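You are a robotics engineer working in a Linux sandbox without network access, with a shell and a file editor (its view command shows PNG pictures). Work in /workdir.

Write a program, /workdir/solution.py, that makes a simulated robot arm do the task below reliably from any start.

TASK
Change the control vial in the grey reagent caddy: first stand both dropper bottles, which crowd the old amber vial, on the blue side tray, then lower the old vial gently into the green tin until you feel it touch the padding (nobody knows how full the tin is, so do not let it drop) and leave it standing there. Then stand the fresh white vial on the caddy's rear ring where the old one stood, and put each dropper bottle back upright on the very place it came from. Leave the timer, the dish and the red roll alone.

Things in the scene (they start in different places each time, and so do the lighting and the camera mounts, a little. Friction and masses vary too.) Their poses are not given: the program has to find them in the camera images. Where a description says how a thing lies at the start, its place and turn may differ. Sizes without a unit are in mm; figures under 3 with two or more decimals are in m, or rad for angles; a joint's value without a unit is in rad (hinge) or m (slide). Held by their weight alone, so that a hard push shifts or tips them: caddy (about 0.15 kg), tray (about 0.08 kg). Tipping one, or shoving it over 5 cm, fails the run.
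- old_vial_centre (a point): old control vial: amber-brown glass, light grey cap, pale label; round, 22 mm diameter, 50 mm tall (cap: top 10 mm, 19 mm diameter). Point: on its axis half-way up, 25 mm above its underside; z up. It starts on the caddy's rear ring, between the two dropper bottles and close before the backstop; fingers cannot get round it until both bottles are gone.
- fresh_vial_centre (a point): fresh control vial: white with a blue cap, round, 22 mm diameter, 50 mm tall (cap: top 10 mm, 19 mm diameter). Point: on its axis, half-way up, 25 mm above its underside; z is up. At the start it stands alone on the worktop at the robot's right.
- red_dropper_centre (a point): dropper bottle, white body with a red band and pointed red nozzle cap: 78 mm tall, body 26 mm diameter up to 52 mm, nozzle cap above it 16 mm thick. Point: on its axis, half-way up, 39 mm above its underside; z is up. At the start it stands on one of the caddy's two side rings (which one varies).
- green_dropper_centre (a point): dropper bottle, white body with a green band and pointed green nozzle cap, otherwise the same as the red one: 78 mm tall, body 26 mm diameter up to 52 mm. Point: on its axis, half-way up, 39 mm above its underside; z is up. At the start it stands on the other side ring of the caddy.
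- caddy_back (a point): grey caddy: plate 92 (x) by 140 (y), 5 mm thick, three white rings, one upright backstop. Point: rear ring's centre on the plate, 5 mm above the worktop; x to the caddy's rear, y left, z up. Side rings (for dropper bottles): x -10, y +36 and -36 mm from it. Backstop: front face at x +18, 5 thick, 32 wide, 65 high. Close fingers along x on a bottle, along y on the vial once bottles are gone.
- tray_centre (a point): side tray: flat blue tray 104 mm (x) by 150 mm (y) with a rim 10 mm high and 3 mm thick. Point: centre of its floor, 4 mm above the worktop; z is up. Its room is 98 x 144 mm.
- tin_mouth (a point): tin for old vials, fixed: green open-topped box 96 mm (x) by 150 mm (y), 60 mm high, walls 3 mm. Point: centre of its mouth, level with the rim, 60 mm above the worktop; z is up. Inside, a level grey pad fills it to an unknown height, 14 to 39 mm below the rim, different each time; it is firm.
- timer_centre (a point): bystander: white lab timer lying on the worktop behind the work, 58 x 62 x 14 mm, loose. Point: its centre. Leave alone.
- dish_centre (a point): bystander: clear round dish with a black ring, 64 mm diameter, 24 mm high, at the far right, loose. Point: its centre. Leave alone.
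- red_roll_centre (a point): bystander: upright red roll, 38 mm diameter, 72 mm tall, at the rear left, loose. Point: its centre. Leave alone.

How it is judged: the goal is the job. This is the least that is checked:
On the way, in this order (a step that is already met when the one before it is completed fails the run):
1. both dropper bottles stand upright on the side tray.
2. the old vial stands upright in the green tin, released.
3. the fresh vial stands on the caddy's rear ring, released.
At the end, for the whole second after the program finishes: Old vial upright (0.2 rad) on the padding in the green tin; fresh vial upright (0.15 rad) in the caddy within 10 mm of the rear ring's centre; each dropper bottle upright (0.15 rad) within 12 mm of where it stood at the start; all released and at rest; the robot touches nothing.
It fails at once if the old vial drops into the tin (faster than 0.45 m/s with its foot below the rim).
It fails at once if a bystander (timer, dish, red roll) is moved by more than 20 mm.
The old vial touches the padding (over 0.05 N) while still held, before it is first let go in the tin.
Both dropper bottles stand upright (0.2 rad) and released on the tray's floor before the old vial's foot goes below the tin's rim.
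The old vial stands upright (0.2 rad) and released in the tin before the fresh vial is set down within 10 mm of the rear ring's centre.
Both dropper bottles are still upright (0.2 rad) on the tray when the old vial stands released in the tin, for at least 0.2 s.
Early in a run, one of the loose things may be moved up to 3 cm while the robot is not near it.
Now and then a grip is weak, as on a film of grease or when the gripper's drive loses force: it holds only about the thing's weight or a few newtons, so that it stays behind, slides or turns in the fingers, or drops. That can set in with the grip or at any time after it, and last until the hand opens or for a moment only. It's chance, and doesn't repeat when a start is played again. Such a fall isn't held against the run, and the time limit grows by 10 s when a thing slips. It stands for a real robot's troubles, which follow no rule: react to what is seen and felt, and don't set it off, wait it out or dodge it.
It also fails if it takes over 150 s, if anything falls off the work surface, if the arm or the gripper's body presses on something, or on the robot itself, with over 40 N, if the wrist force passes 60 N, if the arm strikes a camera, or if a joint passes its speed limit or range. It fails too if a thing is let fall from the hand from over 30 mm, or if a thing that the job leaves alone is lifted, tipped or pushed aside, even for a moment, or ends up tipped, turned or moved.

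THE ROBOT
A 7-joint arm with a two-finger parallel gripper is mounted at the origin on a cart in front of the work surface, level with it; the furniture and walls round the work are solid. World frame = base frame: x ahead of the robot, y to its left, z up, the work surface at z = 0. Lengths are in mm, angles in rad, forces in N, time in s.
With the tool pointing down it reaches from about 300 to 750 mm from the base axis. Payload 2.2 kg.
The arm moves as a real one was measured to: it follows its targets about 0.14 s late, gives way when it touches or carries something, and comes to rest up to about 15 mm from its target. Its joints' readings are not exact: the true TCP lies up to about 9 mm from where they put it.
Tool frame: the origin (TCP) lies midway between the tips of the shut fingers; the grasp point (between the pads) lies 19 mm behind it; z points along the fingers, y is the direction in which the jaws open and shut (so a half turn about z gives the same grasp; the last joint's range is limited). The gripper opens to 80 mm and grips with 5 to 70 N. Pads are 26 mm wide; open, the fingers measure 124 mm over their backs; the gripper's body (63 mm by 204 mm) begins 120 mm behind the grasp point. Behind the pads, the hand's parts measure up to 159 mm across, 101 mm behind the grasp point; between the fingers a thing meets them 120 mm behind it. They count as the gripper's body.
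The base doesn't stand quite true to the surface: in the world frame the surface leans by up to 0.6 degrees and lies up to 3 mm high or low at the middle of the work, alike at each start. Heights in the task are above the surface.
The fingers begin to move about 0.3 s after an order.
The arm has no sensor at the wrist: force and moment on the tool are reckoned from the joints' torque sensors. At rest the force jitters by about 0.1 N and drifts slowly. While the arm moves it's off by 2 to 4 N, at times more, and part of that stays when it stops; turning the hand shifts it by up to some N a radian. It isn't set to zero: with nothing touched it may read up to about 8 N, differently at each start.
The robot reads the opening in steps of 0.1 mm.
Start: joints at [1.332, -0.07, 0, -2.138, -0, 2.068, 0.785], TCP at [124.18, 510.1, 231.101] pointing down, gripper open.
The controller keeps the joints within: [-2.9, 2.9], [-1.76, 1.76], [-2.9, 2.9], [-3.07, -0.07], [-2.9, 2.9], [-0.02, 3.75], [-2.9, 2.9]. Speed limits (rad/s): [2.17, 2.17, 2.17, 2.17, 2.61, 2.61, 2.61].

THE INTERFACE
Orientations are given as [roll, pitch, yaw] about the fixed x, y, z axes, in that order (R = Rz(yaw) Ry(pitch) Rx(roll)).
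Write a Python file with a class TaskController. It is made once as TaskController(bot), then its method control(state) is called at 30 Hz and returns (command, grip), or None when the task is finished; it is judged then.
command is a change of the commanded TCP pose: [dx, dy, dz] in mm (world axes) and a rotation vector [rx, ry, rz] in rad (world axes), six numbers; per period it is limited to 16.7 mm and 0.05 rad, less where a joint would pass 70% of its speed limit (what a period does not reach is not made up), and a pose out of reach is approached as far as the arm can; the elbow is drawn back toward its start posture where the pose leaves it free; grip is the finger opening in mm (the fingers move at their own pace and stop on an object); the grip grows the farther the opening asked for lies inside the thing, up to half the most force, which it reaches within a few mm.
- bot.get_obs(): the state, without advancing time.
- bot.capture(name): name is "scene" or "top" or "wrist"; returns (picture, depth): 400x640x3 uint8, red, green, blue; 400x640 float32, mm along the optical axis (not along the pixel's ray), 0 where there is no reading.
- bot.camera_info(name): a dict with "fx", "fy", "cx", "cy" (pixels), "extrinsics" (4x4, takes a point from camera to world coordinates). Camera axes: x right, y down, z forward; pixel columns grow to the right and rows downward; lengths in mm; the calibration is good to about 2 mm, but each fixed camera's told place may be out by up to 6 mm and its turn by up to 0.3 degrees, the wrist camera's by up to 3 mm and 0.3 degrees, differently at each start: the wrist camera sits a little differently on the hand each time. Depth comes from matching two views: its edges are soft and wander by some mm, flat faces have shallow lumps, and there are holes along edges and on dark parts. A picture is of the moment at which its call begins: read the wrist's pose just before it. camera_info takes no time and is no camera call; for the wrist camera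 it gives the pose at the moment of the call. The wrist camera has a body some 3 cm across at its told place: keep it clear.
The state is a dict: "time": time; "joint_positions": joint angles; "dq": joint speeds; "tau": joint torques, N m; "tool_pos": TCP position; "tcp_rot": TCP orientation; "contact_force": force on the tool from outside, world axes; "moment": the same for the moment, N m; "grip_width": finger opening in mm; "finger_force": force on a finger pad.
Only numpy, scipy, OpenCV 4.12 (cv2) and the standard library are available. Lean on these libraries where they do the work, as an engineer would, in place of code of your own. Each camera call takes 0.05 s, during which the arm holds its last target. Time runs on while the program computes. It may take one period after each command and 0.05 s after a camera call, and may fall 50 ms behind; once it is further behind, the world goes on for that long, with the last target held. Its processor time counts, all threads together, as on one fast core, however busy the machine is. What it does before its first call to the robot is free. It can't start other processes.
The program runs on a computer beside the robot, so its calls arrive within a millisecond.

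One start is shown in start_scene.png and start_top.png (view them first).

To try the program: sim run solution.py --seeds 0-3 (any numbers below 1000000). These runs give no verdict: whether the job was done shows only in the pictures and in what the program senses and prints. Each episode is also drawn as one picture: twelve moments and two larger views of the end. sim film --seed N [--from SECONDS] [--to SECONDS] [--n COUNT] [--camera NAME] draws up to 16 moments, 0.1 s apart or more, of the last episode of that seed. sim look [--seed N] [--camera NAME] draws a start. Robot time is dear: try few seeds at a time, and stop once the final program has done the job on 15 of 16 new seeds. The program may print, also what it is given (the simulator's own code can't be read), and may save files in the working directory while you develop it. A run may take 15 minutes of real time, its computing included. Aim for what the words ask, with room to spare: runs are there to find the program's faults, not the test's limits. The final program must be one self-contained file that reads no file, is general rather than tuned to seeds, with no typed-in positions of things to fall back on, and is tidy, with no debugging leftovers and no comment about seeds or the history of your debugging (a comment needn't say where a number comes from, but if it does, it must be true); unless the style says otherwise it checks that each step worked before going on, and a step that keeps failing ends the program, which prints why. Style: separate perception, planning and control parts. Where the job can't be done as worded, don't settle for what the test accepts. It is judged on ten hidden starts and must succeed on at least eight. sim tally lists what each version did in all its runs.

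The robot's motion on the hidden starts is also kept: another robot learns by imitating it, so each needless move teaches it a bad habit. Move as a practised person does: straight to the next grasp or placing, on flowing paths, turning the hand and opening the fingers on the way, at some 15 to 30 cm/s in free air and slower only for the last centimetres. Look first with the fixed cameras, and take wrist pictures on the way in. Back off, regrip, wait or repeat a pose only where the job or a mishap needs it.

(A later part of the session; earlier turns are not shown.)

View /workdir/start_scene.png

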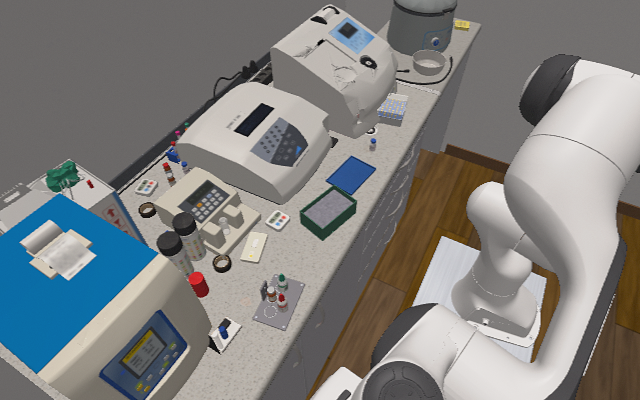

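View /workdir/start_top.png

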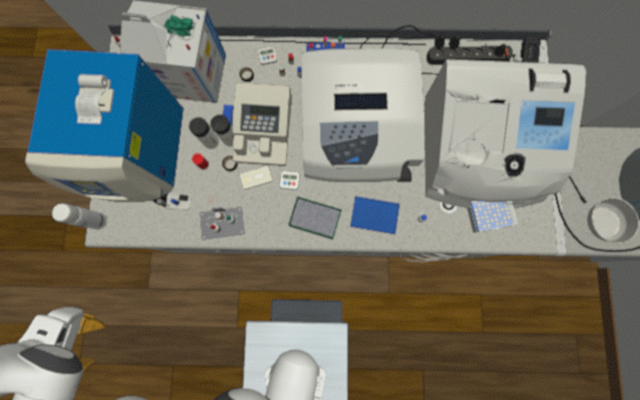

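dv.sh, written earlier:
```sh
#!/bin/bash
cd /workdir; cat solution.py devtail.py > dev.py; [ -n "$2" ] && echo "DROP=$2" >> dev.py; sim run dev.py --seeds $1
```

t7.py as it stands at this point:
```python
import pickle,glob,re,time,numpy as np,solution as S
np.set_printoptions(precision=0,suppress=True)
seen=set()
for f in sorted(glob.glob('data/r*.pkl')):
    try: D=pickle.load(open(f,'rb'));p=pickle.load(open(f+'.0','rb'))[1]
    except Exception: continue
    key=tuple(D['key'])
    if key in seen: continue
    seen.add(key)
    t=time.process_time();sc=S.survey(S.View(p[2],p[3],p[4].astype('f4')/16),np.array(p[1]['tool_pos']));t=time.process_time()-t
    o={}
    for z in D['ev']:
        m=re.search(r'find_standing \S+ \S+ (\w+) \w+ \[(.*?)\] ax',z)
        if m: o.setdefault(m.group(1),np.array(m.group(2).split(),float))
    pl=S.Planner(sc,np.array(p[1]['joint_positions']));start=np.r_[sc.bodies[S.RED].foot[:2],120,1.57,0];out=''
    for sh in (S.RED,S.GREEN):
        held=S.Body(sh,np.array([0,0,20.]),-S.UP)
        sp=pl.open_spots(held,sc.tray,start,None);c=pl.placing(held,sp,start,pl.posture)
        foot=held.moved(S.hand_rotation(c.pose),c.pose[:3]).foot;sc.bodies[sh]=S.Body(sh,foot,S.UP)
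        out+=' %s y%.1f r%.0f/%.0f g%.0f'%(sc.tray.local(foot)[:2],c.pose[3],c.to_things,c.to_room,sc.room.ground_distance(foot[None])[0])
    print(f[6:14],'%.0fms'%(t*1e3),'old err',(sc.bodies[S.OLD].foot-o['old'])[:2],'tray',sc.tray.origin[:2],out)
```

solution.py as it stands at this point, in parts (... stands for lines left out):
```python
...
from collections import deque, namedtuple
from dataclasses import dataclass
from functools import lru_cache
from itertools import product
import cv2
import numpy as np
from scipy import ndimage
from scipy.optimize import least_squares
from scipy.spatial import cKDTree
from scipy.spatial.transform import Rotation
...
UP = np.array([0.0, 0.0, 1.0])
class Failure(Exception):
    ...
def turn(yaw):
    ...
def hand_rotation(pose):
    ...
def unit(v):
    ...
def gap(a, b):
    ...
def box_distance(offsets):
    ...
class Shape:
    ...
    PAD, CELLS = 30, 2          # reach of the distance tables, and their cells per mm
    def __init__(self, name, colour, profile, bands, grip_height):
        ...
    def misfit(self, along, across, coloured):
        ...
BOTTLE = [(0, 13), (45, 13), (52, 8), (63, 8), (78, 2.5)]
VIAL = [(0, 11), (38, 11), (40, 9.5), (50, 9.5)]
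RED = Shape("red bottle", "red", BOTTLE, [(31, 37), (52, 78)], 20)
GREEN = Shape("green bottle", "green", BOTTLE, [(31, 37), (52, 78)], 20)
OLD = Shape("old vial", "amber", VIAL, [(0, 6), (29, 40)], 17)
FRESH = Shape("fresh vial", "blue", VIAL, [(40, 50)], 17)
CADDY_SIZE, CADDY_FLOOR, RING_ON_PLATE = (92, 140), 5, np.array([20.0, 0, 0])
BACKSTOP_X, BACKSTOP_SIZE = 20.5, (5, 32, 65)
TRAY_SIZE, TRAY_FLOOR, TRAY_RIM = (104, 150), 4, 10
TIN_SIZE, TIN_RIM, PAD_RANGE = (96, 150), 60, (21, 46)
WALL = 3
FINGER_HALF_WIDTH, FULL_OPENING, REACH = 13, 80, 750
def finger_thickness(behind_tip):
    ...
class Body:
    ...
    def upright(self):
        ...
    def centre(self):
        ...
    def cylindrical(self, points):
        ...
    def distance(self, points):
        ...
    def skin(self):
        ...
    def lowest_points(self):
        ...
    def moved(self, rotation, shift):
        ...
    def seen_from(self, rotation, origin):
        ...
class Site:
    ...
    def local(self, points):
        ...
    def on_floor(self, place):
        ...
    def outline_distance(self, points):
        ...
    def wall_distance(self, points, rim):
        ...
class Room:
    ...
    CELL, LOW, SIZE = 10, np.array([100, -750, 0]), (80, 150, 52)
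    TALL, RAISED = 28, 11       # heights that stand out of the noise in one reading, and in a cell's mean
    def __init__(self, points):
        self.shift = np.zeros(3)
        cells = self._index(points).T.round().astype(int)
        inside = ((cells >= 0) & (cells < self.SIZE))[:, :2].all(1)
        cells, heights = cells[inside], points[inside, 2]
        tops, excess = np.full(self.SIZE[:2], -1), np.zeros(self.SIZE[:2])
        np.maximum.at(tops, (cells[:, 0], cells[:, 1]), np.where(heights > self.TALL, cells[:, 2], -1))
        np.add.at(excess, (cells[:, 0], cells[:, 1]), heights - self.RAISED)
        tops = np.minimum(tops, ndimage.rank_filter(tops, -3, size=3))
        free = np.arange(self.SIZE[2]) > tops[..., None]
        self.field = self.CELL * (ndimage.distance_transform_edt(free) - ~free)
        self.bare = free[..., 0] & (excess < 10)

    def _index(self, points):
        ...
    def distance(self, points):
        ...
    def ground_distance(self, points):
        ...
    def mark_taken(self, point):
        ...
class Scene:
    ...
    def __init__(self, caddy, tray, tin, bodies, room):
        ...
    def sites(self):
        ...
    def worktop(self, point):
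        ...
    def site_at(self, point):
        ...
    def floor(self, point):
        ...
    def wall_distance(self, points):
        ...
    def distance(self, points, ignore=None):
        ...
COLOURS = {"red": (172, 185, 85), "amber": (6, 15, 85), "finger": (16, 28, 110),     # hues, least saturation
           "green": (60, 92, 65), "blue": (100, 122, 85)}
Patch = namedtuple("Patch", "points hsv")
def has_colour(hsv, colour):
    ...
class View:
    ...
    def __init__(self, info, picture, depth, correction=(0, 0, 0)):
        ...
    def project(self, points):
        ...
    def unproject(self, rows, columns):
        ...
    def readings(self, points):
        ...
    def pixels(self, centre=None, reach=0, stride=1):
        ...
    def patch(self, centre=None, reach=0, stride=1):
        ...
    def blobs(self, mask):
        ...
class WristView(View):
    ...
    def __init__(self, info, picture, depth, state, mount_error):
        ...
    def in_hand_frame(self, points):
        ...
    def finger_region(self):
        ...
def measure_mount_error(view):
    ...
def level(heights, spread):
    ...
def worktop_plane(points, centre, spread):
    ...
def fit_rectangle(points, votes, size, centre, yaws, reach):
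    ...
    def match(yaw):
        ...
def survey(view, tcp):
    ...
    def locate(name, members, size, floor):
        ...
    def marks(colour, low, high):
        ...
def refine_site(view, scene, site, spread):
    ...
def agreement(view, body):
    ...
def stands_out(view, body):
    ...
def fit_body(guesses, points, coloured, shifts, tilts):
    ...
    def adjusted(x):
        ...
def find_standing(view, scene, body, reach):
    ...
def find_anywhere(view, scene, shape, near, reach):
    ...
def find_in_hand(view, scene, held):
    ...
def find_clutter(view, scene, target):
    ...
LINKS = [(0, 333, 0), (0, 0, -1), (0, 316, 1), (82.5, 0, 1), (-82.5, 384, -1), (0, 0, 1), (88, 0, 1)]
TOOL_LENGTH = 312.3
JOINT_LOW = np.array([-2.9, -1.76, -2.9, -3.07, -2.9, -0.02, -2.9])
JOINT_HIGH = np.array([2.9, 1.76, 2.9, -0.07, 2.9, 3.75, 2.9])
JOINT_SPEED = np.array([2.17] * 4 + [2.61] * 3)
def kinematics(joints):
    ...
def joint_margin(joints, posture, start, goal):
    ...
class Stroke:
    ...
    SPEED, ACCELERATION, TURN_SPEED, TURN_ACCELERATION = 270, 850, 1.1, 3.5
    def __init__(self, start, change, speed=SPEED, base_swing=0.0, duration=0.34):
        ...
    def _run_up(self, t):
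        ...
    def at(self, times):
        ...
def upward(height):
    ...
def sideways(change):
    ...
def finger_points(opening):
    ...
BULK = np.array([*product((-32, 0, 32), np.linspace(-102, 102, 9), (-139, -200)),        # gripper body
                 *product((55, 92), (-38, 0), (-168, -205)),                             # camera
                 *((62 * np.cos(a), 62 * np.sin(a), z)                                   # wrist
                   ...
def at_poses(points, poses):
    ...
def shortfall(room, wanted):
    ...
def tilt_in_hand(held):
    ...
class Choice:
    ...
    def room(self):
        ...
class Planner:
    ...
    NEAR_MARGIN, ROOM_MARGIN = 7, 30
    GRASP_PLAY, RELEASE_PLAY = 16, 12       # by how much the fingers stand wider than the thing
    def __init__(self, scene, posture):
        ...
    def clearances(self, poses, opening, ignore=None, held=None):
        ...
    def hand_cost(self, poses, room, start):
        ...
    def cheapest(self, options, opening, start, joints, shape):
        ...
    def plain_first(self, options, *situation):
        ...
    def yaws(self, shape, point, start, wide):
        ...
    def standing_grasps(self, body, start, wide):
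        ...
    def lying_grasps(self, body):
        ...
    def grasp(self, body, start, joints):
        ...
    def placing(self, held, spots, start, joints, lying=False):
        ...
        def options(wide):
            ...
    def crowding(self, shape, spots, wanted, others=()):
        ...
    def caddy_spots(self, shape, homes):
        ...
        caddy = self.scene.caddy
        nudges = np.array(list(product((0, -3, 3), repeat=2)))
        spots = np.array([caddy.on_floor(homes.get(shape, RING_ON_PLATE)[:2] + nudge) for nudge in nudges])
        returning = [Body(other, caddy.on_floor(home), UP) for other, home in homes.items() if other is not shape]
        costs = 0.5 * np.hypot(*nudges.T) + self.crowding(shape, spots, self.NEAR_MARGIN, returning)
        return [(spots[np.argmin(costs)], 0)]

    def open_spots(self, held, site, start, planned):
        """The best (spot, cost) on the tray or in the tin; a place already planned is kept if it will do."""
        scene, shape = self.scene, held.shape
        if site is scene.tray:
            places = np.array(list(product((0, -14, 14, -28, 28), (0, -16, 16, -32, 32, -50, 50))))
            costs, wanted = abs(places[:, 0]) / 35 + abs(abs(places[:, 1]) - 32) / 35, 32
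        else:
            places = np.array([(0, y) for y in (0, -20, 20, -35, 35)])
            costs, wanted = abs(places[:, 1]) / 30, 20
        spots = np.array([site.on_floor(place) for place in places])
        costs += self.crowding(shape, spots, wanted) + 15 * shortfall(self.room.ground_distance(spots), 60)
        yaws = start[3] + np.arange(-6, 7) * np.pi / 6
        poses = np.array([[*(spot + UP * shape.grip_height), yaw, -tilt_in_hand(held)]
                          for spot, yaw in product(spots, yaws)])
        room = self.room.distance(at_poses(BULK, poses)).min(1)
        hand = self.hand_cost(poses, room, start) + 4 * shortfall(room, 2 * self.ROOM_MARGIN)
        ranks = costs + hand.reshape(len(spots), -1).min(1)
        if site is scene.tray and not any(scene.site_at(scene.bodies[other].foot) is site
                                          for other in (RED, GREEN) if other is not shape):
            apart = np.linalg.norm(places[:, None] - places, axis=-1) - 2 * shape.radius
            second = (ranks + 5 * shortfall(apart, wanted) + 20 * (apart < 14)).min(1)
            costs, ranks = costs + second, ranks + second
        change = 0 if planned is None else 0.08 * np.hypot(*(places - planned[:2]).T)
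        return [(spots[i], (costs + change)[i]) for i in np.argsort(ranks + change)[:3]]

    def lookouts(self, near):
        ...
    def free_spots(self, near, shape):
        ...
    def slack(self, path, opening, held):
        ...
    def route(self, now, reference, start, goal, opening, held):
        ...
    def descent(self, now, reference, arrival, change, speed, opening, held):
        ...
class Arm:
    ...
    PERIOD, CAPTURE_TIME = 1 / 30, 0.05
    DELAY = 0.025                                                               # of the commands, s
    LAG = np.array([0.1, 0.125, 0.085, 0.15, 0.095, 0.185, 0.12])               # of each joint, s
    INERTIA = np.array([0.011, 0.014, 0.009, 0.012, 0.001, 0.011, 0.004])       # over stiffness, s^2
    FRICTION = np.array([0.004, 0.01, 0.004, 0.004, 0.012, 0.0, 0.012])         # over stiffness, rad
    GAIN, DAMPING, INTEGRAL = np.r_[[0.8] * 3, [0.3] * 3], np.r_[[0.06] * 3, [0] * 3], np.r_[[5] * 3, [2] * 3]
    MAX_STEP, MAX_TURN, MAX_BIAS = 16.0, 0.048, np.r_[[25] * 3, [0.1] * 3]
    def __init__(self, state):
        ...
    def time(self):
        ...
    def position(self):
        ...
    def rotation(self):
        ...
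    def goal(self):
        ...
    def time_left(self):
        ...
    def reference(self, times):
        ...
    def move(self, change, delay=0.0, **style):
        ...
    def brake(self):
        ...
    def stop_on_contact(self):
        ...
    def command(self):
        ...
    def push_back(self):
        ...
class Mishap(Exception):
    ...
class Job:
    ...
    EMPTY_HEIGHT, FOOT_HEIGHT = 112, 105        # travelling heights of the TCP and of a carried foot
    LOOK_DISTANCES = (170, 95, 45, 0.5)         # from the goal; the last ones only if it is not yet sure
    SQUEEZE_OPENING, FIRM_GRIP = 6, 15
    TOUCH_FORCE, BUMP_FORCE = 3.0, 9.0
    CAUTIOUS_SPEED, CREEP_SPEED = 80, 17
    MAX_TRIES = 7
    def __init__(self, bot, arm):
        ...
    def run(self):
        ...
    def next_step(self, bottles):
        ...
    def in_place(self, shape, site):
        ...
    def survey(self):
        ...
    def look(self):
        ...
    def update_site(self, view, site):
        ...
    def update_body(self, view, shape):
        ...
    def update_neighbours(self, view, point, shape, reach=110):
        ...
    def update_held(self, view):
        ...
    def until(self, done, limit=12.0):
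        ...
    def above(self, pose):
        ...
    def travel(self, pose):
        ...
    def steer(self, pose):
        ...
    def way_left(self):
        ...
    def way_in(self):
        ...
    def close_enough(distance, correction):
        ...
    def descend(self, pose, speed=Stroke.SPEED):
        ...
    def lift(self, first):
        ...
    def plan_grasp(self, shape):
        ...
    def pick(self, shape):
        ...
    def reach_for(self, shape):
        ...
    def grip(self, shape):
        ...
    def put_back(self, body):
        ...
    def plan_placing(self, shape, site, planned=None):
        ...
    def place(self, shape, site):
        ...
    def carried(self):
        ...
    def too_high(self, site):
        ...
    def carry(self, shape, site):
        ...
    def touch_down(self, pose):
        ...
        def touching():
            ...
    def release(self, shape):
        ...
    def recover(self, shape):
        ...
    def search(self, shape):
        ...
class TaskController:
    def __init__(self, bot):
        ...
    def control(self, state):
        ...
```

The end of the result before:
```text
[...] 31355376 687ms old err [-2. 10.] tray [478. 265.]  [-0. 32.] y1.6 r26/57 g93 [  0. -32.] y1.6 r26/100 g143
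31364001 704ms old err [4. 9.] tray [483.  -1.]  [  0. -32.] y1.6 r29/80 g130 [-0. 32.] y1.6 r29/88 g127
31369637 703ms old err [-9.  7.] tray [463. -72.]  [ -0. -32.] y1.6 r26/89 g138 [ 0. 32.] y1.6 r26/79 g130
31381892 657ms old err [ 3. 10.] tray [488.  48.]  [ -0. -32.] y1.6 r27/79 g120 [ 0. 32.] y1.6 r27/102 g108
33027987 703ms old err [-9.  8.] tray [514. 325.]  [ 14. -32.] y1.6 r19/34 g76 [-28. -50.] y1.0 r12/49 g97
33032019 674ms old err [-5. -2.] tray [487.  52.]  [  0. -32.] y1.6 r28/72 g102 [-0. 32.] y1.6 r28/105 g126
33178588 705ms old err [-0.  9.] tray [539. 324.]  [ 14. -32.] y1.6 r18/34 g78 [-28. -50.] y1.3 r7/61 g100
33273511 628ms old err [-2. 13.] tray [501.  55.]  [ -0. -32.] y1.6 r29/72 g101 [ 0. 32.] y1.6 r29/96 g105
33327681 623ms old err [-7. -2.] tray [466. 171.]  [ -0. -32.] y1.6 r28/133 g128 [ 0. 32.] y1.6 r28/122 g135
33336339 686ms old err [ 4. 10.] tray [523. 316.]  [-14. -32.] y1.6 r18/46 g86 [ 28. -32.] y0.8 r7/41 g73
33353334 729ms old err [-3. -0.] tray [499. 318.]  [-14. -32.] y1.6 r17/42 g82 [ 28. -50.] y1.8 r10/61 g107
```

```bash
cd /workdir && python3 - <<'E'
exec(open('ed.py').read())
rep("""            apart = np.linalg.norm(places[:, None] - places, axis=-1) - 2 * shape.radius
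""","""            # The fingers come from the caddy closing along x, and take up room that way.
            apart = np.linalg.norm((places[:, None] - places) * [0.7, 1], axis=-1) - 2 * shape.radius
""")
rep("""        cells = self._index(points).T.round().astype(int)
        inside = ((cells >= 0) & (cells < self.SIZE))[:, :2].all(1)
        cells, heights = cells[inside], points[inside, 2]
        tops, excess = np.full(self.SIZE[:2], -1), np.zeros(self.SIZE[:2])
        np.maximum.at(tops, (cells[:, 0], cells[:, 1]), np.where(heights > self.TALL, cells[:, 2], -1))
        np.add.at(excess, (cells[:, 0], cells[:, 1]), heights - self.RAISED)
""","""        x, y, z = self._index(points).round().astype(int)
        inside = (x >= 0) & (x < self.SIZE[0]) & (y >= 0) & (y < self.SIZE[1])
        cells, heights = (x[inside], y[inside]), points[inside, 2]
        tops, excess = np.full(self.SIZE[:2], -1), np.zeros(self.SIZE[:2])
        np.maximum.at(tops, cells, np.where(heights > self.TALL, z[inside], -1))
        np.add.at(excess, cells, heights - self.RAISED)
""")
save()
E
python3 t7.py | grep ' 3[0-9][0-9]\.\]'; python3 - <<'E'
import pickle,numpy as np,solution as S,cProfile,pstats
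p=pickle.load(open('data/r33353334.pkl.0','rb'))[1]
cProfile.run("S.survey(S.View(p[2],p[3],p[4].astype('f4')/16),np.array(p[1]['tool_pos']))",'/tmp/pr')
pstats.Stats('/tmp/pr').sort_stats('cumtime').print_stats(14)
E
```

```text
30662815 575ms old err [-3.  4.] tray [522. 313.]  [-14. -16.] y1.6 r18/25 g65 [ -0. -50.] y1.8 r9/41 g87
31191180 619ms old err [-6.  0.] tray [528. 312.]  [-14. -16.] y1.8 r17/32 g63 [  0. -50.] y1.6 r11/50 g92
33027987 626ms old err [-9.  8.] tray [514. 325.]  [-14. -16.] y1.8 r18/40 g62 [  0. -50.] y1.6 r7/48 g93
33178588 594ms old err [-0.  9.] tray [539. 324.]  [ 14. -16.] y2.1 r17/32 g63 [  0. -50.] y1.6 r11/54 g96
33336339 642ms old err [ 4. 10.] tray [523. 316.]  [-28.  16.] y1.6 r14/26 g49 [  0. -32.] y1.6 r19/44 g79
33353334 598ms old err [-3. -0.] tray [499. 318.]  [-14. -16.] y1.6 r17/31 g66 [ -0. -50.] y1.6 r14/53 g101
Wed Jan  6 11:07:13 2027    /tmp/pr

         7637 function calls in 0.201 seconds

   Ordered by: cumulative time
   List reduced from 234 to 14 due to restriction <14>

   ncalls  tottime  percall  cumtime  percall filename:lineno(function)
        1    0.000    0.000    0.201    0.201 {built-in method builtins.exec}
        1    0.001    0.001    0.201    0.201 <string>:1(<module>)
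        1    0.025    0.025    0.199    0.199 /workdir/solution.py:396(survey)
        2    0.000    0.000    0.057    0.029 /workdir/solution.py:414(locate)
        2    0.002    0.001    0.056    0.028 /workdir/solution.py:368(fit_rectangle)
        1    0.003    0.003    0.054    0.054 /workdir/solution.py:180(__init__)
       58    0.003    0.000    0.052    0.001 /workdir/solution.py:380(match)
        9    0.000    0.000    0.038    0.004 {built-in method builtins.max}
        1    0.036    0.036    0.036    0.036 {built-in method scipy.ndimage._nd_image.euclidean_feature_transform}
       58    0.029    0.001    0.029    0.001 {warpAffine}
        1    0.004    0.004    0.027    0.027 /workdir/solution.py:297(patch)
       46    0.014    0.000    0.020    0.000 /workdir/solution.py:276(unproject)
       58    0.015    0.000    0.015    0.000 {boxFilter}
```

```bash
cd /workdir && python3 - <<'E'
exec(open('ed.py').read())
rep("costs += self.crowding(shape, spots, wanted) +","costs += 3 * self.crowding(shape, spots, wanted) +")
rep("second = (ranks + 5 * shortfall(apart, wanted) + 20 * (apart < 14)).min(1)","second = (ranks + 15 * shortfall(apart, wanted)).min(1)")
rep("+ 4 * shortfall(room, 2 * self.ROOM_MARGIN)","+ 3 * shortfall(room, 2 * self.ROOM_MARGIN)")
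save()
E
python3 t7.py | cut -c1-9,33-; grep -n "def open_spots" -A26 solution.py
```

```text
30497737 .] tray [447.  17.]  [ -0. -32.] y1.6 r30/98 g147 [ 0. 32.] y1.6 r30/108 g143
30598040  tray [ 470. -185.]  [  0. -32.] y1.6 r30/79 g123 [-0. 32.] y1.6 r30/72 g120
30600141  tray [473.  41.]  [  0. -32.] y1.6 r30/84 g118 [-0. 32.] y1.6 r30/109 g129
30600291  tray [468. 293.]  [-0. 32.] y1.6 r27/39 g59 [  0. -32.] y1.6 r27/88 g119
30614219  tray [ 513. -162.]  [-0. 32.] y1.6 r27/39 g81 [  0. -32.] y1.6 r27/51 g96
30660015  tray [460. -45.]  [ -0. -32.] y1.6 r28/89 g144 [ 0. 32.] y1.6 r28/87 g121
30662815  tray [522. 313.]  [-14.  16.] y1.8 r19/27 g34 [ -0. -32.] y1.6 r17/36 g78
31191180  tray [528. 312.]  [0. 0.] y2.1 r27/20 g48 [  0. -50.] y1.6 r15/50 g92
31291988 ray [456. -40.]  [ -0. -32.] y1.6 r29/97 g152 [ 0. 32.] y1.6 r29/94 g133
31303901 .] tray [462. 182.]  [  0. -32.] y1.6 r30/114 g122 [-0. 32.] y1.6 r30/69 g113
31310779 ray [492.  68.]  [  0. -32.] y1.6 r30/81 g108 [-0. 32.] y1.6 r30/115 g122
31355376  tray [478. 265.]  [-0. 32.] y1.6 r26/57 g93 [  0. -32.] y1.6 r26/100 g143
31364001 ray [483.  -1.]  [  0. -32.] y1.6 r29/80 g130 [-0. 32.] y1.6 r29/88 g127
31369637  tray [463. -72.]  [ -0. -32.] y1.6 r26/89 g138 [ 0. 32.] y1.6 r26/79 g130
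31381892  tray [488.  48.]  [ -0. -32.] y1.6 r27/79 g120 [ 0. 32.] y1.6 r27/102 g108
33027987  tray [514. 325.]  [-14.  16.] y1.8 r18/13 g30 [  0. -32.] y1.6 r21/35 g77
33032019  tray [487.  52.]  [  0. -32.] y1.6 r28/72 g102 [-0. 32.] y1.6 r28/105 g126
33178588  tray [539. 324.]  [0. 0.] y1.8 r29/19 g46 [  0. -50.] y1.6 r15/54 g96
33273511  tray [501.  55.]  [ -0. -32.] y1.6 r29/72 g101 [ 0. 32.] y1.6 r29/96 g105
33327681  tray [466. 171.]  [ -0. -32.] y1.6 r28/133 g128 [ 0. 32.] y1.6 r28/122 g135
33336339  tray [523. 316.]  [-14.  16.] y1.8 r18/24 g42 [  0. -32.] y1.6 r20/44 g79
33353334  tray [499. 318.]  [-0. 16.] y1.8 r27/19 g36 [ -0. -32.] y1.6 r21/36 g83
891:    def open_spots(self, held, site, start, planned):
892-        """The best (spot, cost) on the tray or in the tin; a place already planned is kept if it will do."""
893-        scene, shape = self.scene, held.shape
894-        if site is scene.tray:
895-            places = np.array(list(product((0, -14, 14, -28, 28), (0, -16, 16, -32, 32, -50, 50))))
896-            costs, wanted = abs(places[:, 0]) / 35 + abs(abs(places[:, 1]) - 32) / 35, 32
897-        else:
898-            places = np.array([(0, y) for y in (0, -20, 20, -35, 35)])
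899-            costs, wanted = abs(places[:, 1]) / 30, 20
900-        spots = np.array([site.on_floor(place) for place in places])
901-        costs += 3 * self.crowding(shape, spots, wanted) + 15 * shortfall(self.room.ground_distance(spots), 60)
902-        yaws = start[3] + np.arange(-6, 7) * np.pi / 6
903-        poses = np.array([[*(spot + UP * shape.grip_height), yaw, -tilt_in_hand(held)]
904-                          for spot, yaw in product(spots, yaws)])
905-        room = self.room.distance(at_poses(BULK, poses)).min(1)
906-        hand = self.hand_cost(poses, room, start) + 3 * shortfall(room, 2 * self.ROOM_MARGIN)
907-        ranks = costs + hand.reshape(len(spots), -1).min(1)
908-        if site is scene.tray and not any(scene.site_at(scene.bodies[other].foot) is site
909-                                          for other in (RED, GREEN) if other is not shape):
910-            # The fingers come from the caddy closing along x, and take up room that way.
911-            apart = np.linalg.norm((places[:, None] - places) * [0.7, 1], axis=-1) - 2 * shape.radius
912-            second = (ranks + 15 * shortfall(apart, wanted)).min(1)
913-            costs, ranks = costs + second, ranks + second
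914-        change = 0 if planned is None else 0.08 * np.hypot(*(places - planned[:2]).T)
915-        return [(spots[i], (costs + change)[i]) for i in np.argsort(ranks + change)[:3]]
916-
917-    def lookouts(self, near):
```

```bash
cd /workdir && python3 - <<'E'
import pickle,numpy as np,solution as S
from itertools import product
np.set_printoptions(precision=1,suppress=True,linewidth=200)
p=pickle.load(open('data/r33027987.pkl.0','rb'))[1]
sc=S.survey(S.View(p[2],p[3],p[4].astype('f4')/16),np.array(p[1]['tool_pos']))
pl=S.Planner(sc,np.array(p[1]['joint_positions']));start=np.r_[sc.bodies[S.RED].foot[:2],120,1.57,0]
places=np.array(list(product((-28,-14,0,14,28),(-50,-32,-16,0,16,32,50))));spots=np.array([sc.tray.on_floor(q) for q in places])
print(sc.room.ground_distance(spots).reshape(5,7));print(3*pl.crowding(S.RED,spots,32).reshape(5,7))
E
grep -n "def crowding" -A6 solution.py
```

```text
[[97.1 79.5 64.  48.8 34.2 21.9 16.6]
 [95.7 77.7 61.8 45.8 29.9 14.4  2.6]
 [93.  76.9 60.9 44.9 29.  13.   0. ]
 [82.3 75.8 60.  44.1 28.1 12.1  0. ]
 [68.8 66.1 59.2 43.5 27.5 11.4  0. ]]
[[7.2 7.2 7.2 7.2 7.2 7.2 7.2]
 [6.6 1.2 1.2 1.2 1.2 1.2 6.6]
 [6.6 0.2 0.  0.  0.  0.2 6.6]
 [6.6 1.2 1.2 1.2 1.2 1.2 6.6]
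 [7.2 7.2 7.2 7.2 7.2 7.2 7.2]]
876:    def crowding(self, shape, spots, wanted, others=()):
877-        """Cost of standing a thing on each spot with less than the wanted room round it."""
878-        columns = spots[:, None] + np.outer([15, 35], UP)
879-        room = np.min([self.scene.distance(columns, shape)] + [body.distance(columns) for body in others], (0, 2))
880-        return 5 * shortfall(room - shape.radius, wanted)
881-
882-    def caddy_spots(self, shape, homes):
```

```bash
cd /workdir && python3 - <<'E'
exec(open('ed.py').read())
rep('''        """Cost of standing a thing on each spot with less than the wanted room round it."""
        columns = spots[:, None] + np.outer([15, 35], UP)
        room = np.min([self.scene.distance(columns, shape)] + [body.distance(columns) for body in others], (0, 2))
''','''        """Cost of standing a thing on each spot with less than the wanted room to the other things."""
        columns = spots[:, None] + np.outer([15, 35], UP)
        bodies = [body for body in self.scene.bodies.values() if body.shape is not shape]
        room = np.min([body.distance(columns) for body in (*bodies, *others)], (0, 2))
''')
rep("costs, wanted = abs(places[:, 0]) / 35 + abs(abs(places[:, 1]) - 32) / 35, 32","costs, wanted = (places[:, 0] / 24) ** 2 + abs(abs(places[:, 1]) - 32) / 30, 32")
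save()
E
python3 t7.py | cut -c1-9,33-; ./dv.sh 22; ./dv.sh 23-25; python3 sm.py 4
```

```text
30497737 .] tray [447.  17.]  [ -0. -32.] y1.6 r30/98 g147 [ 0. 32.] y1.6 r30/108 g143
30598040  tray [ 470. -185.]  [  0. -32.] y1.6 r30/79 g123 [-0. 32.] y1.6 r30/72 g120
30600141  tray [473.  41.]  [  0. -32.] y1.6 r30/84 g118 [-0. 32.] y1.6 r30/109 g129
30600291  tray [468. 293.]  [-0. 32.] y1.6 r27/39 g59 [  0. -32.] y1.6 r27/88 g119
30614219  tray [ 513. -162.]  [-0. 32.] y1.6 r27/39 g81 [  0. -32.] y1.6 r27/51 g96
30660015  tray [460. -45.]  [ -0. -32.] y1.6 r28/89 g144 [ 0. 32.] y1.6 r28/87 g121
30662815  tray [522. 313.]  [-28.   0.] y1.6 r14/26 g54 [ -0. -50.] y1.6 r15/48 g87
31191180  tray [528. 312.]  [-28. -16.] y1.8 r14/42 g61 [ 14. -50.] y1.6 r14/40 g80
31291988 ray [456. -40.]  [ -0. -32.] y1.6 r29/97 g152 [ 0. 32.] y1.6 r29/94 g133
31303901 .] tray [462. 182.]  [  0. -32.] y1.6 r30/114 g122 [-0. 32.] y1.6 r30/69 g113
31310779 ray [492.  68.]  [  0. -32.] y1.6 r30/81 g108 [-0. 32.] y1.6 r30/115 g122
31355376  tray [478. 265.]  [-0. 32.] y1.6 r26/57 g93 [  0. -32.] y1.6 r26/100 g143
31364001 ray [483.  -1.]  [  0. -32.] y1.6 r29/80 g130 [-0. 32.] y1.6 r29/88 g127
31369637  tray [463. -72.]  [ -0. -32.] y1.6 r26/89 g138 [ 0. 32.] y1.6 r26/79 g130
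31381892  tray [488.  48.]  [ -0. -32.] y1.6 r27/79 g120 [ 0. 32.] y1.6 r27/102 g108
33027987  tray [514. 325.]  [-28.   0.] y1.8 r14/29 g49 [  0. -50.] y1.6 r16/48 g93
33032019  tray [487.  52.]  [  0. -32.] y1.6 r28/72 g102 [-0. 32.] y1.6 r28/105 g126
33178588  tray [539. 324.]  [-28. -16.] y1.6 r14/34 g66 [ 14. -50.] y1.6 r8/49 g93
33273511  tray [501.  55.]  [ -0. -32.] y1.6 r29/72 g101 [ 0. 32.] y1.6 r29/96 g105
33327681  tray [466. 171.]  [ -0. -32.] y1.6 r28/133 g128 [ 0. 32.] y1.6 r28/122 g135
33336339  tray [523. 316.]  [-28.  16.] y1.6 r14/26 g49 [  0. -32.] y1.6 r19/44 g79
33353334  tray [499. 318.]  [-28.   0.] y1.6 r14/35 g53 [ -0. -50.] y1.6 r15/53 g101
seed 22: ran (45.76 s, 0.28 s of it while the program computed)
  peaks (forces smoothed over 0.04 s; joint_speed as a share of its limit): {'wrist_N': 5.84, 'joint_speed': 0.46}
  printed:
    done after 44.3 s: everything stands in its place
    /workdir/data/r33763448.pkl
seed 22 drawn, picture: /workdir/pics/film_59_22.png
1 run
seed 23: ran (38.01 s, 0.24 s of it while the program computed)
  peaks (forces smoothed over 0.04 s; joint_speed as a share of its limit): {'wrist_N': 4.74, 'joint_speed': 0.47}
  printed:
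    done after 36.6 s: everything stands in its place
    /workdir/data/r33823655.pkl
seed 24: ran (37.33 s, 0.2 s of it while the program computed)
  peaks (forces smoothed over 0.04 s; joint_speed as a share of its limit): {'wrist_N': 4.69, 'joint_speed': 0.47}
  printed:
    done after 36.0 s: everything stands in its place
    /workdir/data/r33823467.pkl
seed 25: ran (42.78 s, 0.2 s of it while the program computed)
  peaks (forces smoothed over 0.04 s; joint_speed as a share of its limit): {'wrist_N': 5.67, 'joint_speed': 0.53}
  printed:
    done after 41.4 s: everything stands in its place
    /workdir/data/r33836168.pkl
seed 23 drawn, picture: /workdir/pics/film_62_23.png
seed 24 drawn, picture: /workdir/pics/film_62_24.png
seed 25 drawn, picture: /workdir/pics/film_62_25.png
3 run
data/r33763448.pkl T 44.3 vmax 319 lat<85 6.3@4.8 ez 5.4 stall 0.43 rooms [8.9, 12.2, 4.7, 14.7, 46.6, 27.7, 60.0, 5.2, 13.9, 6.7, 13.4, 6.2] detours []
    homes {'red': [-13.0, -34.0], 'green': [-10.1, 36.8], 'old': [-39.5, 14.5]} end err {'red': [2.4, 0.0], 'green': [-0.8, 0.2], 'fresh': [-2.1, -1.2]}
data/r33823467.pkl T 35.9 vmax 313 lat<85 5.4@29.1 ez 6.9 stall 0.17 rooms [9.6, 17.0, 12.7, 18.6, 9.4, 22.3, 36.3, 5.6, 12.8, 11.3, 18.4, 12.9] detours []
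    homes {'red': [-39.4, -31.6], 'green': [-26.6, 41.7], 'old': [-0.8, -0.1]} end err {'red': [-2.7, -0.2], 'green': [-0.5, -1.4], 'fresh': [-0.1, -1.2]}
data/r33823655.pkl T 36.6 vmax 295 lat<85 5.6@25.8 ez 5.8 stall 0.17 rooms [22.7, 27.0, 7.3, 28.4, 9.1, 26.9, 32.7, 5.9, 11.6, 20.5, 27.2, 6.7] detours []
    homes {'red': [-11.4, 36.6], 'green': [-43.8, -44.5], 'old': [-0.3, -0.0]} end err {'red': [2.0, -1.4], 'green': [-1.5, -1.5], 'fresh': [0.5, -2.7]}
data/r33836168.pkl T 41.4 vmax 323 lat<85 7.2@4.2 ez 6.7 stall 0.57 rooms [12.6, 28.3, 11.7, 28.4, 8.2, 22.9, 60.0, 7.6, 10.7, 13.0, 26.3, 11.1] detours []
    homes {'red': [-10.0, -41.6], 'green': [-28.4, 40.2], 'old': [-0.1, 0.8]} end err {'red': [0.8, -0.2], 'green': [-0.7, -0.4], 'fresh': [0.0, -0.6]}
    WEAK 24.94-27.14 min 8.2 n=64
```

```bash
cd /workdir && cat rp.py; cat > cl.py <<'E'
import sys,glob,numpy as np,rp,solution as S
from scipy.spatial.transform import Rotation as R
SH={s.name:s for s in (S.RED,S.GREEN,S.OLD,S.FRESH)}
for f in sorted(glob.glob('data/r*.pkl'))[-int(sys.argv[1]):]:
    D=rp.load(f);P=D['pics'];pt=np.array([p[1]['time'] for p in P]);rows=[]
    for l in D['log']:
        st=l[0];x=np.array(st['tool_pos'])
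        if x[2]>110: continue
        k=min(np.searchsorted(pt,st['time']),len(P)-1);s=P[k][6]
        sc=S.Scene(*[S.Site(*a) for a in s[0]],{SH[n]:S.Body(SH[n],a,b) for n,a,b in s[1]},None)
        M=R.from_euler('xyz',st['tcp_rot']).as_matrix();pts=S.finger_points(round(st['grip_width']))@M.T+x
        tgt=min(sc.bodies,key=lambda h:S.gap(sc.bodies[h].foot,x))
        held=st['finger_force']>1
        if held:
            h=next((p[7] for p in P[k::-1]+P[k:] if p[7]),None) if not P[k][7] else P[k][7]
            if not P[k][7] and k and not P[k-1][7]: continue
            h=P[k][7] or P[k-1][7];tgt=SH[h[0]];pts=np.vstack([pts,S.Body(tgt,h[1],h[2]).moved(M,x).skin()[0][::3]])
        own=99 if held or l[3]<10 or st['grip_width']<2*tgt.radius+9 else sc.bodies[tgt].distance(pts).min()
        rows.append((st['time'],sc.distance(pts,tgt).min(),own,x[2]))
    r=np.array(rows);g=np.split(r,np.flatnonzero(np.diff(r[:,0])>.3)+1)
    print(f[6:14],'other',' '.join('%.0f'%a[:,1].min() for a in g),'| own',' '.join('%.0f'%a[:,2].min() for a in g),'| worst other',r[r[:,1].argmin()].round(1),'own',r[r[:,2].argmin()].round(1))
E
python3 cl.py 11
```

```text
import pickle,glob,numpy as np,solution as S
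np.set_printoptions(precision=2,suppress=True,linewidth=200)
SH={s.name:s for s in (S.RED,S.GREEN,S.OLD,S.FRESH)}
ROOM=S.Room(np.array([[800.,0,50]]*1))
def load(f=None):
    f=f if f and f!='-' else sorted(glob.glob('data/r*.pkl'))[-1]
    D=pickle.load(open(f,'rb'))
    if D['pics'] is None: D['pics']=[p[:4]+(p[4].astype('f4')/16,)+p[5:] for g in sorted(glob.glob(f+'.*')) for p in pickle.load(open(g,'rb'))]
    return D
def get(f,i):
    n,st,info,img,dep,me,sc,held=(f if isinstance(f,dict) else load(f))['pics'][i]
    v=S.WristView(info,img,dep,st,me)
    scene=S.Scene(*[S.Site(*x) for x in sc[0]],{SH[n]:S.Body(SH[n],f,a) for n,f,a in sc[1]},ROOM)
    return v,scene,held and S.Body(SH[held[0]],held[1],held[2])
33027987 other 11 16 14 5 3 26 41 3 8 11 10 13 | own 7 2 7 4 7 5 6 4 7 -1 7 0 | worst other [25.5  2.5  4.8 31.7] own [32.  11.2 -0.9 35.8]
33032019 other 45 6 26 11 27 4 26 137 4 10 8 20 5 | own 27 7 3 7 2 6 4 7 4 7 0 7 1 | worst other [27.4  3.7  4.5 30.3] own [32.9  8.8  0.2 31.2]
33178588 other 10 21 11 12 14 6 4 22 21 3 19 9 23 14 | own 4 2 4 7 3 3 9 5 7 5 6 2 7 1 | worst other [33.9  3.   5.  31.5] own [47.1 14.9  1.2 34.5]
33273511 other 4 26 6 27 43 43 24 32 5 13 8 23 12 | own 6 1 6 0 5 7 5 7 3 7 2 7 2 | worst other [ 3.6  4.3 99.  38. ] own [12.  28.7  0.4 31.6]
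33327681 other 13 25 4 28 41 25 25 3 8 7 25 8 | own 7 1 5 -1 7 5 6 4 7 -0 6 1 | worst other [21.5  3.5 99.  59. ] own [12.  32.6 -0.7 37.7]
33336339 other 13 23 18 21 5 29 226 2 11 11 25 11 | own 6 2 6 2 8 4 7 4 7 1 6 1 | worst other [26.1  1.7  5.9 31.8] own [40.6 12.9  0.6 30.1]
33353334 other 8 37 -1 22 4 3 42 27 214 1 8 10 8 6 | own 7 3 8 -3 6 4 5 4 7 2 8 3 7 -1 | worst other [16.3 -1.5 99.  16.8] own [20.8 42.8 -2.5 55.8]
33763448 other 8 8 4 9 42 27 214 1 12 6 8 5 | own 7 3 5 3 6 4 7 2 6 3 7 -0 | worst other [28.5  1.1  2.1 30.8] own [43.6  5.2 -0.2 33. ]
33823467 other 11 19 13 21 5 23 35 1 13 11 18 13 | own 5 1 7 2 8 5 7 4 7 1 5 0 | worst other [24.7  1.5  5.4 26.6] own [35.2 13.   0.4 31. ]
33823655 other 23 26 7 26 4 27 197 1 11 20 25 6 | own 6 1 6 -1 7 4 7 3 7 1 5 3 | worst other [25.7  1.4  6.  33.9] own [12.1 28.1 -0.9 32. ]
33836168 other 12 27 10 27 2 20 113 2 10 12 23 9 | own 7 1 7 1 7 4 7 5 8 1 7 0 | worst other [27.8  2.   5.1 29.2] own [40.7 10.8  0.1 35.3]
```

```bash
cd /workdir && cat > av.py <<'E'
import pickle,sys,glob,numpy as np,cv2
img=np.full((900,1500,3),255,'u1')
for f in sorted(glob.glob('data/r*.pkl'))[-int(sys.argv[1]):]:
    L=pickle.load(open(f,'rb'))['log'];t=np.array([l[0]['time'] for l in L]);e=np.array([l[4] for l in L]);r=np.array([l[1] for l in L]);g=np.array([l[3] for l in L])
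    u=r[:,:2]/np.hypot(*r[:,:2].T)[:,None];er=-(e[:,:2]*u).sum(1);et=-(e[:,1]*u[:,0]-e[:,0]*u[:,1])
    for k in np.flatnonzero(np.diff(r[:,2]>75)):
        up=r[k+1,2]>75;t0=np.interp(75,sorted(r[k:k+2,2]),t[k:k+2] if up else t[k:k+2][::-1]);m=abs(t-t0)<.9
        X=(t[m]-t0)*400+375+750*up
        for row,y in enumerate((er,et,-e[:,2])):
            cv2.polylines(img,[np.c_[X,row*300+150-y[m]*20].astype('i4')],False,(0,0,220) if (g[k]<10) else (200,0,0),1,16)
        cv2.polylines(img,[np.c_[X,300-r[m,2]].astype('i4')],False,(180,180,180),1,16)
for row in range(3):
    for d in (-100,0,100): cv2.line(img,(0,row*300+150+d),(1500,row*300+150+d),(0,0,0))
cv2.imwrite('a.png',img)
E
python3 av.py 4; cat fit2.py
```

View /workdir/a.png

```text
import pickle,glob,numpy as np,solution as S,sys
from scipy.ndimage import gaussian_filter1d as G
from scipy.spatial.transform import Rotation as Ro
np.set_printoptions(precision=3,suppress=True,linewidth=200)
Ls=[pickle.load(open(f,'rb'))['log'][:1100] for f in sorted(glob.glob('data/r*.pkl'))[1:4]]
def data(shift):
  out=[]
  for L in Ls:
    t=np.array([l[0]['time'] for l in L]);tt=np.arange(t[0],t[-1],1/60)
    I=lambda y: np.stack([np.interp(tt,t,k) for k in np.array(y).T],1)
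    q=I([l[0]['joint_positions'] for l in L]);v=I([l[0]['dq'] for l in L])
    k=np.clip(np.searchsorted(t,tt-shift+1e-4)-1,0,None)
    K=[S.kinematics(z) for z in q]; x,R,J=[np.array(z) for z in zip(*K)]
    Y=np.c_[(np.array([l[2] for l in L])[k]-x)/1000,Ro.from_matrix(np.array([l[5] for l in L])[k]@R.transpose(0,2,1)).as_rotvec()]
    W=np.r_[[1000]*3,[200]*3]
    out.append((J*W[:,None],v,np.gradient(v,tt,axis=0),np.array([S.turn(np.arctan2(p[1],p[0])) for p in x]),Y*W))
  return [np.concatenate(z) for z in zip(*out)]
for shift in (1/60,3/60):
    J,v,a,R,Y=data(shift); Y=G(Y,2,axis=0)
    def fit(name,*fe):
        A=G(np.concatenate(fe,2),2,axis=0); A2=A.reshape(-1,A.shape[-1]); w=np.linalg.solve(A2.T@A2+1e-1*np.eye(A2.shape[1]),A2.T@Y.ravel()); print(round(shift,3),name,(Y-A@w).std(0),w)
    Jv=J@v[...,None];Ja=J@a[...,None]; fr=(J*np.tanh(v/.02)[:,None])
    fit('now',Jv,Ja); fit('lag',J*v[:,None],Ja);fit('fric',Jv,Ja,fr); fit('all',J*v[:,None],J*a[:,None],fr)
    fit('full',(J[...,None]*v[:,None,None]).reshape(len(J),6,49),J*a[:,None],fr)
```

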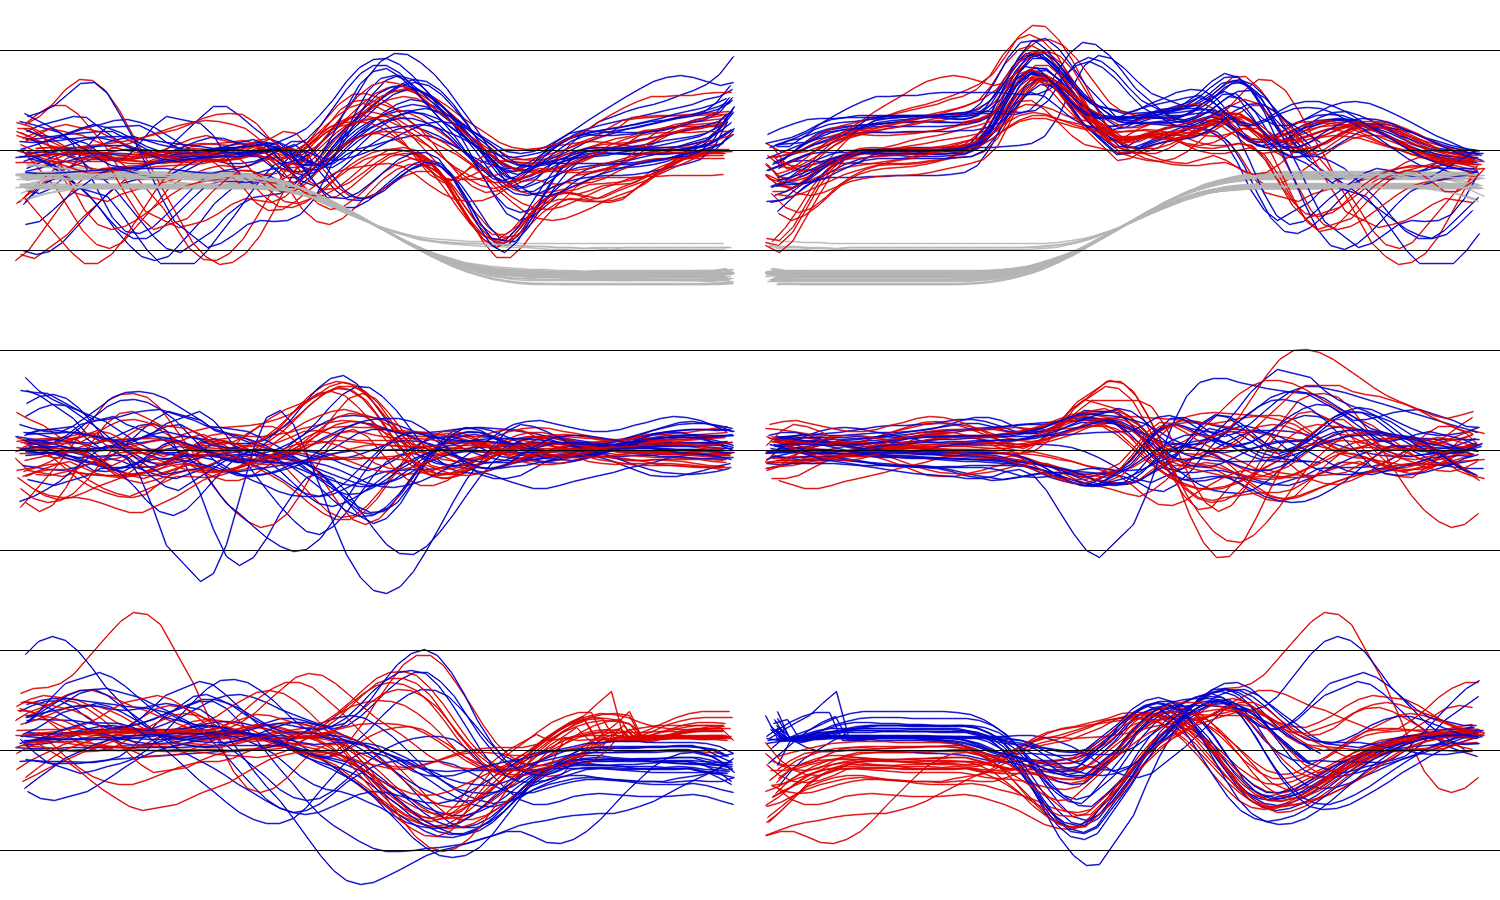

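```bash
cd /workdir && cat > ilc.py <<'E'
import pickle,glob,numpy as np,solution as S,sys
from scipy.ndimage import gaussian_filter1d as G
np.set_printoptions(precision=4,suppress=True,linewidth=200)
A=S.Arm;rows=[]
for f in sorted(glob.glob('data/r*.pkl'))[-int(sys.argv[1]):]:
    L=pickle.load(open(f,'rb'))['log']
    t=np.array([l[0]['time'] for l in L]);dt=1/60;tt=np.arange(t[0],t[-1],dt)
    I=lambda y: np.stack([np.interp(tt,t,k) for k in np.array(y).T],1)
    from scipy.interpolate import CubicSpline as CS
    q=I([l[0]['joint_positions'] for l in L]);e=I([l[4] for l in L]);r=np.array([l[1] for l in L])
    r=r.copy();d=np.diff(r[:,2]);c=CS(t,r)
    a=tt+A.DELAY;v=(c(a+.05)-c(a-.05))/.1;ac=(c(a+.05)-2*c(a)+c(a-.05))/.0025;ref=c(tt)
    J=np.array([S.kinematics(z)[2] for z in q])*np.r_[[1000]*3,[1]*3][:,None];Ji=np.linalg.pinv(J)
    T=np.zeros((len(tt),6,5));T[:,:3,:3]=np.eye(3);T[:,5,3]=1;T[:,3,4]=-np.sin(ref[:,3]);T[:,4,4]=np.cos(ref[:,3])
    qv=(Ji@T@v[...,None])[...,0];qa=(Ji@T@ac[...,None])[...,0]
    F=np.concatenate([J*qv[:,None],J*qa[:,None],J*np.tanh(qv/.04)[:,None],J[:,:,[1,3,5,5,3]]*qa[:,None,[3,1,1,3,5]]],2)
    n=len(tt)+300;s=2j*np.pi*np.fft.rfftfreq(n,dt)+1e-6
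    P=np.exp(-.045*s)/(1+.13*s+.011*s*s);C=(A.GAIN+A.DAMPING*s[:,None]+A.INTEGRAL/s[:,None])*np.exp(-s/40)[:,None]
    H=P[:,None]/(1+P[:,None]*C)
    F=np.fft.irfft(np.fft.rfft(F,n,axis=0)*H[...,None],n,axis=0)[:len(tt)]
    u=ref[:,:2]/np.hypot(*ref[:,:2].T)[:,None];R=np.zeros((len(tt),6,6));R[:,2,2]=.6;R[:,5,5]=40
    for o,w in((0,1),(3,70)): R[:,o,o:o+2]=u*w;R[:,o+1,o]=-u[:,1]*w;R[:,o+1,o+1]=u[:,0]*w
    W=np.where(ref[:,2]<85,1,.5)*(tt>1.5)
    rows.append((R@F*W[:,None,None],(R@e[...,None])[...,0]*W[:,None]))
F,e=[np.concatenate(z) for z in zip(*rows)]
print('now',e.std(0),np.percentile(abs(e),99.5,axis=0))
for name,k in(('diag',21),('c24',23),('all',26)):
    X=F[...,:k].reshape(-1,k);sc=np.r_[[.05]*7,[.006]*7,[.005]*7,[.006]*5][:k]
    w=np.linalg.solve(X.T@X+np.diag(300/sc**2),X.T@e.ravel());z=e-F[...,:k]@w
    print(name,z.std(0),np.percentile(abs(z),99.5,axis=0));print(' ',A.LAG+w[:7],'\n ',np.diag(A.INERTIA)+w[7:14] if A.INERTIA.ndim>1 else A.INERTIA+w[7:14],'\n ',A.FRICTION+w[14:21],w[21:])
E
python3 ilc.py 7
```

```text
now [1.5035 0.8837 0.784  0.3472 0.4658 0.2046] [5.1842 3.4554 2.9549 1.7459 1.7612 0.7151]
diag [1.2737 0.6705 0.8892 0.3406 0.4837 0.1851] [4.5389 2.6541 3.1395 1.6727 1.7998 0.6703]
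  [0.1052 0.1362 0.1093 0.1566 0.105  0.1822 0.1239] 
  [0.0112 0.0151 0.0116 0.0129 0.004  0.0112 0.005 ] 
  [0.002  0.0058 0.0033 0.0047 0.0136 0.0032 0.012 ] []
c24 [1.2701 0.6671 0.8889 0.3392 0.4656 0.1855] [4.4448 2.518  3.1168 1.6858 1.6976 0.6749]
  [0.1054 0.1358 0.1097 0.1566 0.1042 0.1819 0.1237] 
  [0.0113 0.0161 0.0115 0.0109 0.0041 0.0091 0.005 ] 
  [0.002  0.0058 0.0032 0.0047 0.0137 0.0032 0.012 ] [-0.0016  0.0017]
all [1.2633 0.6675 0.8893 0.3405 0.4664 0.1861] [4.4232 2.5698 3.1173 1.6803 1.6793 0.6776]
  [0.1054 0.136  0.1097 0.1567 0.1028 0.1822 0.1235] 
  [0.0114 0.0162 0.0114 0.0105 0.0041 0.0102 0.005 ] 
  [0.002  0.0058 0.0032 0.0047 0.0138 0.0032 0.012 ] [-0.0013  0.0029 -0.0016  0.0002 -0.001 ]
```

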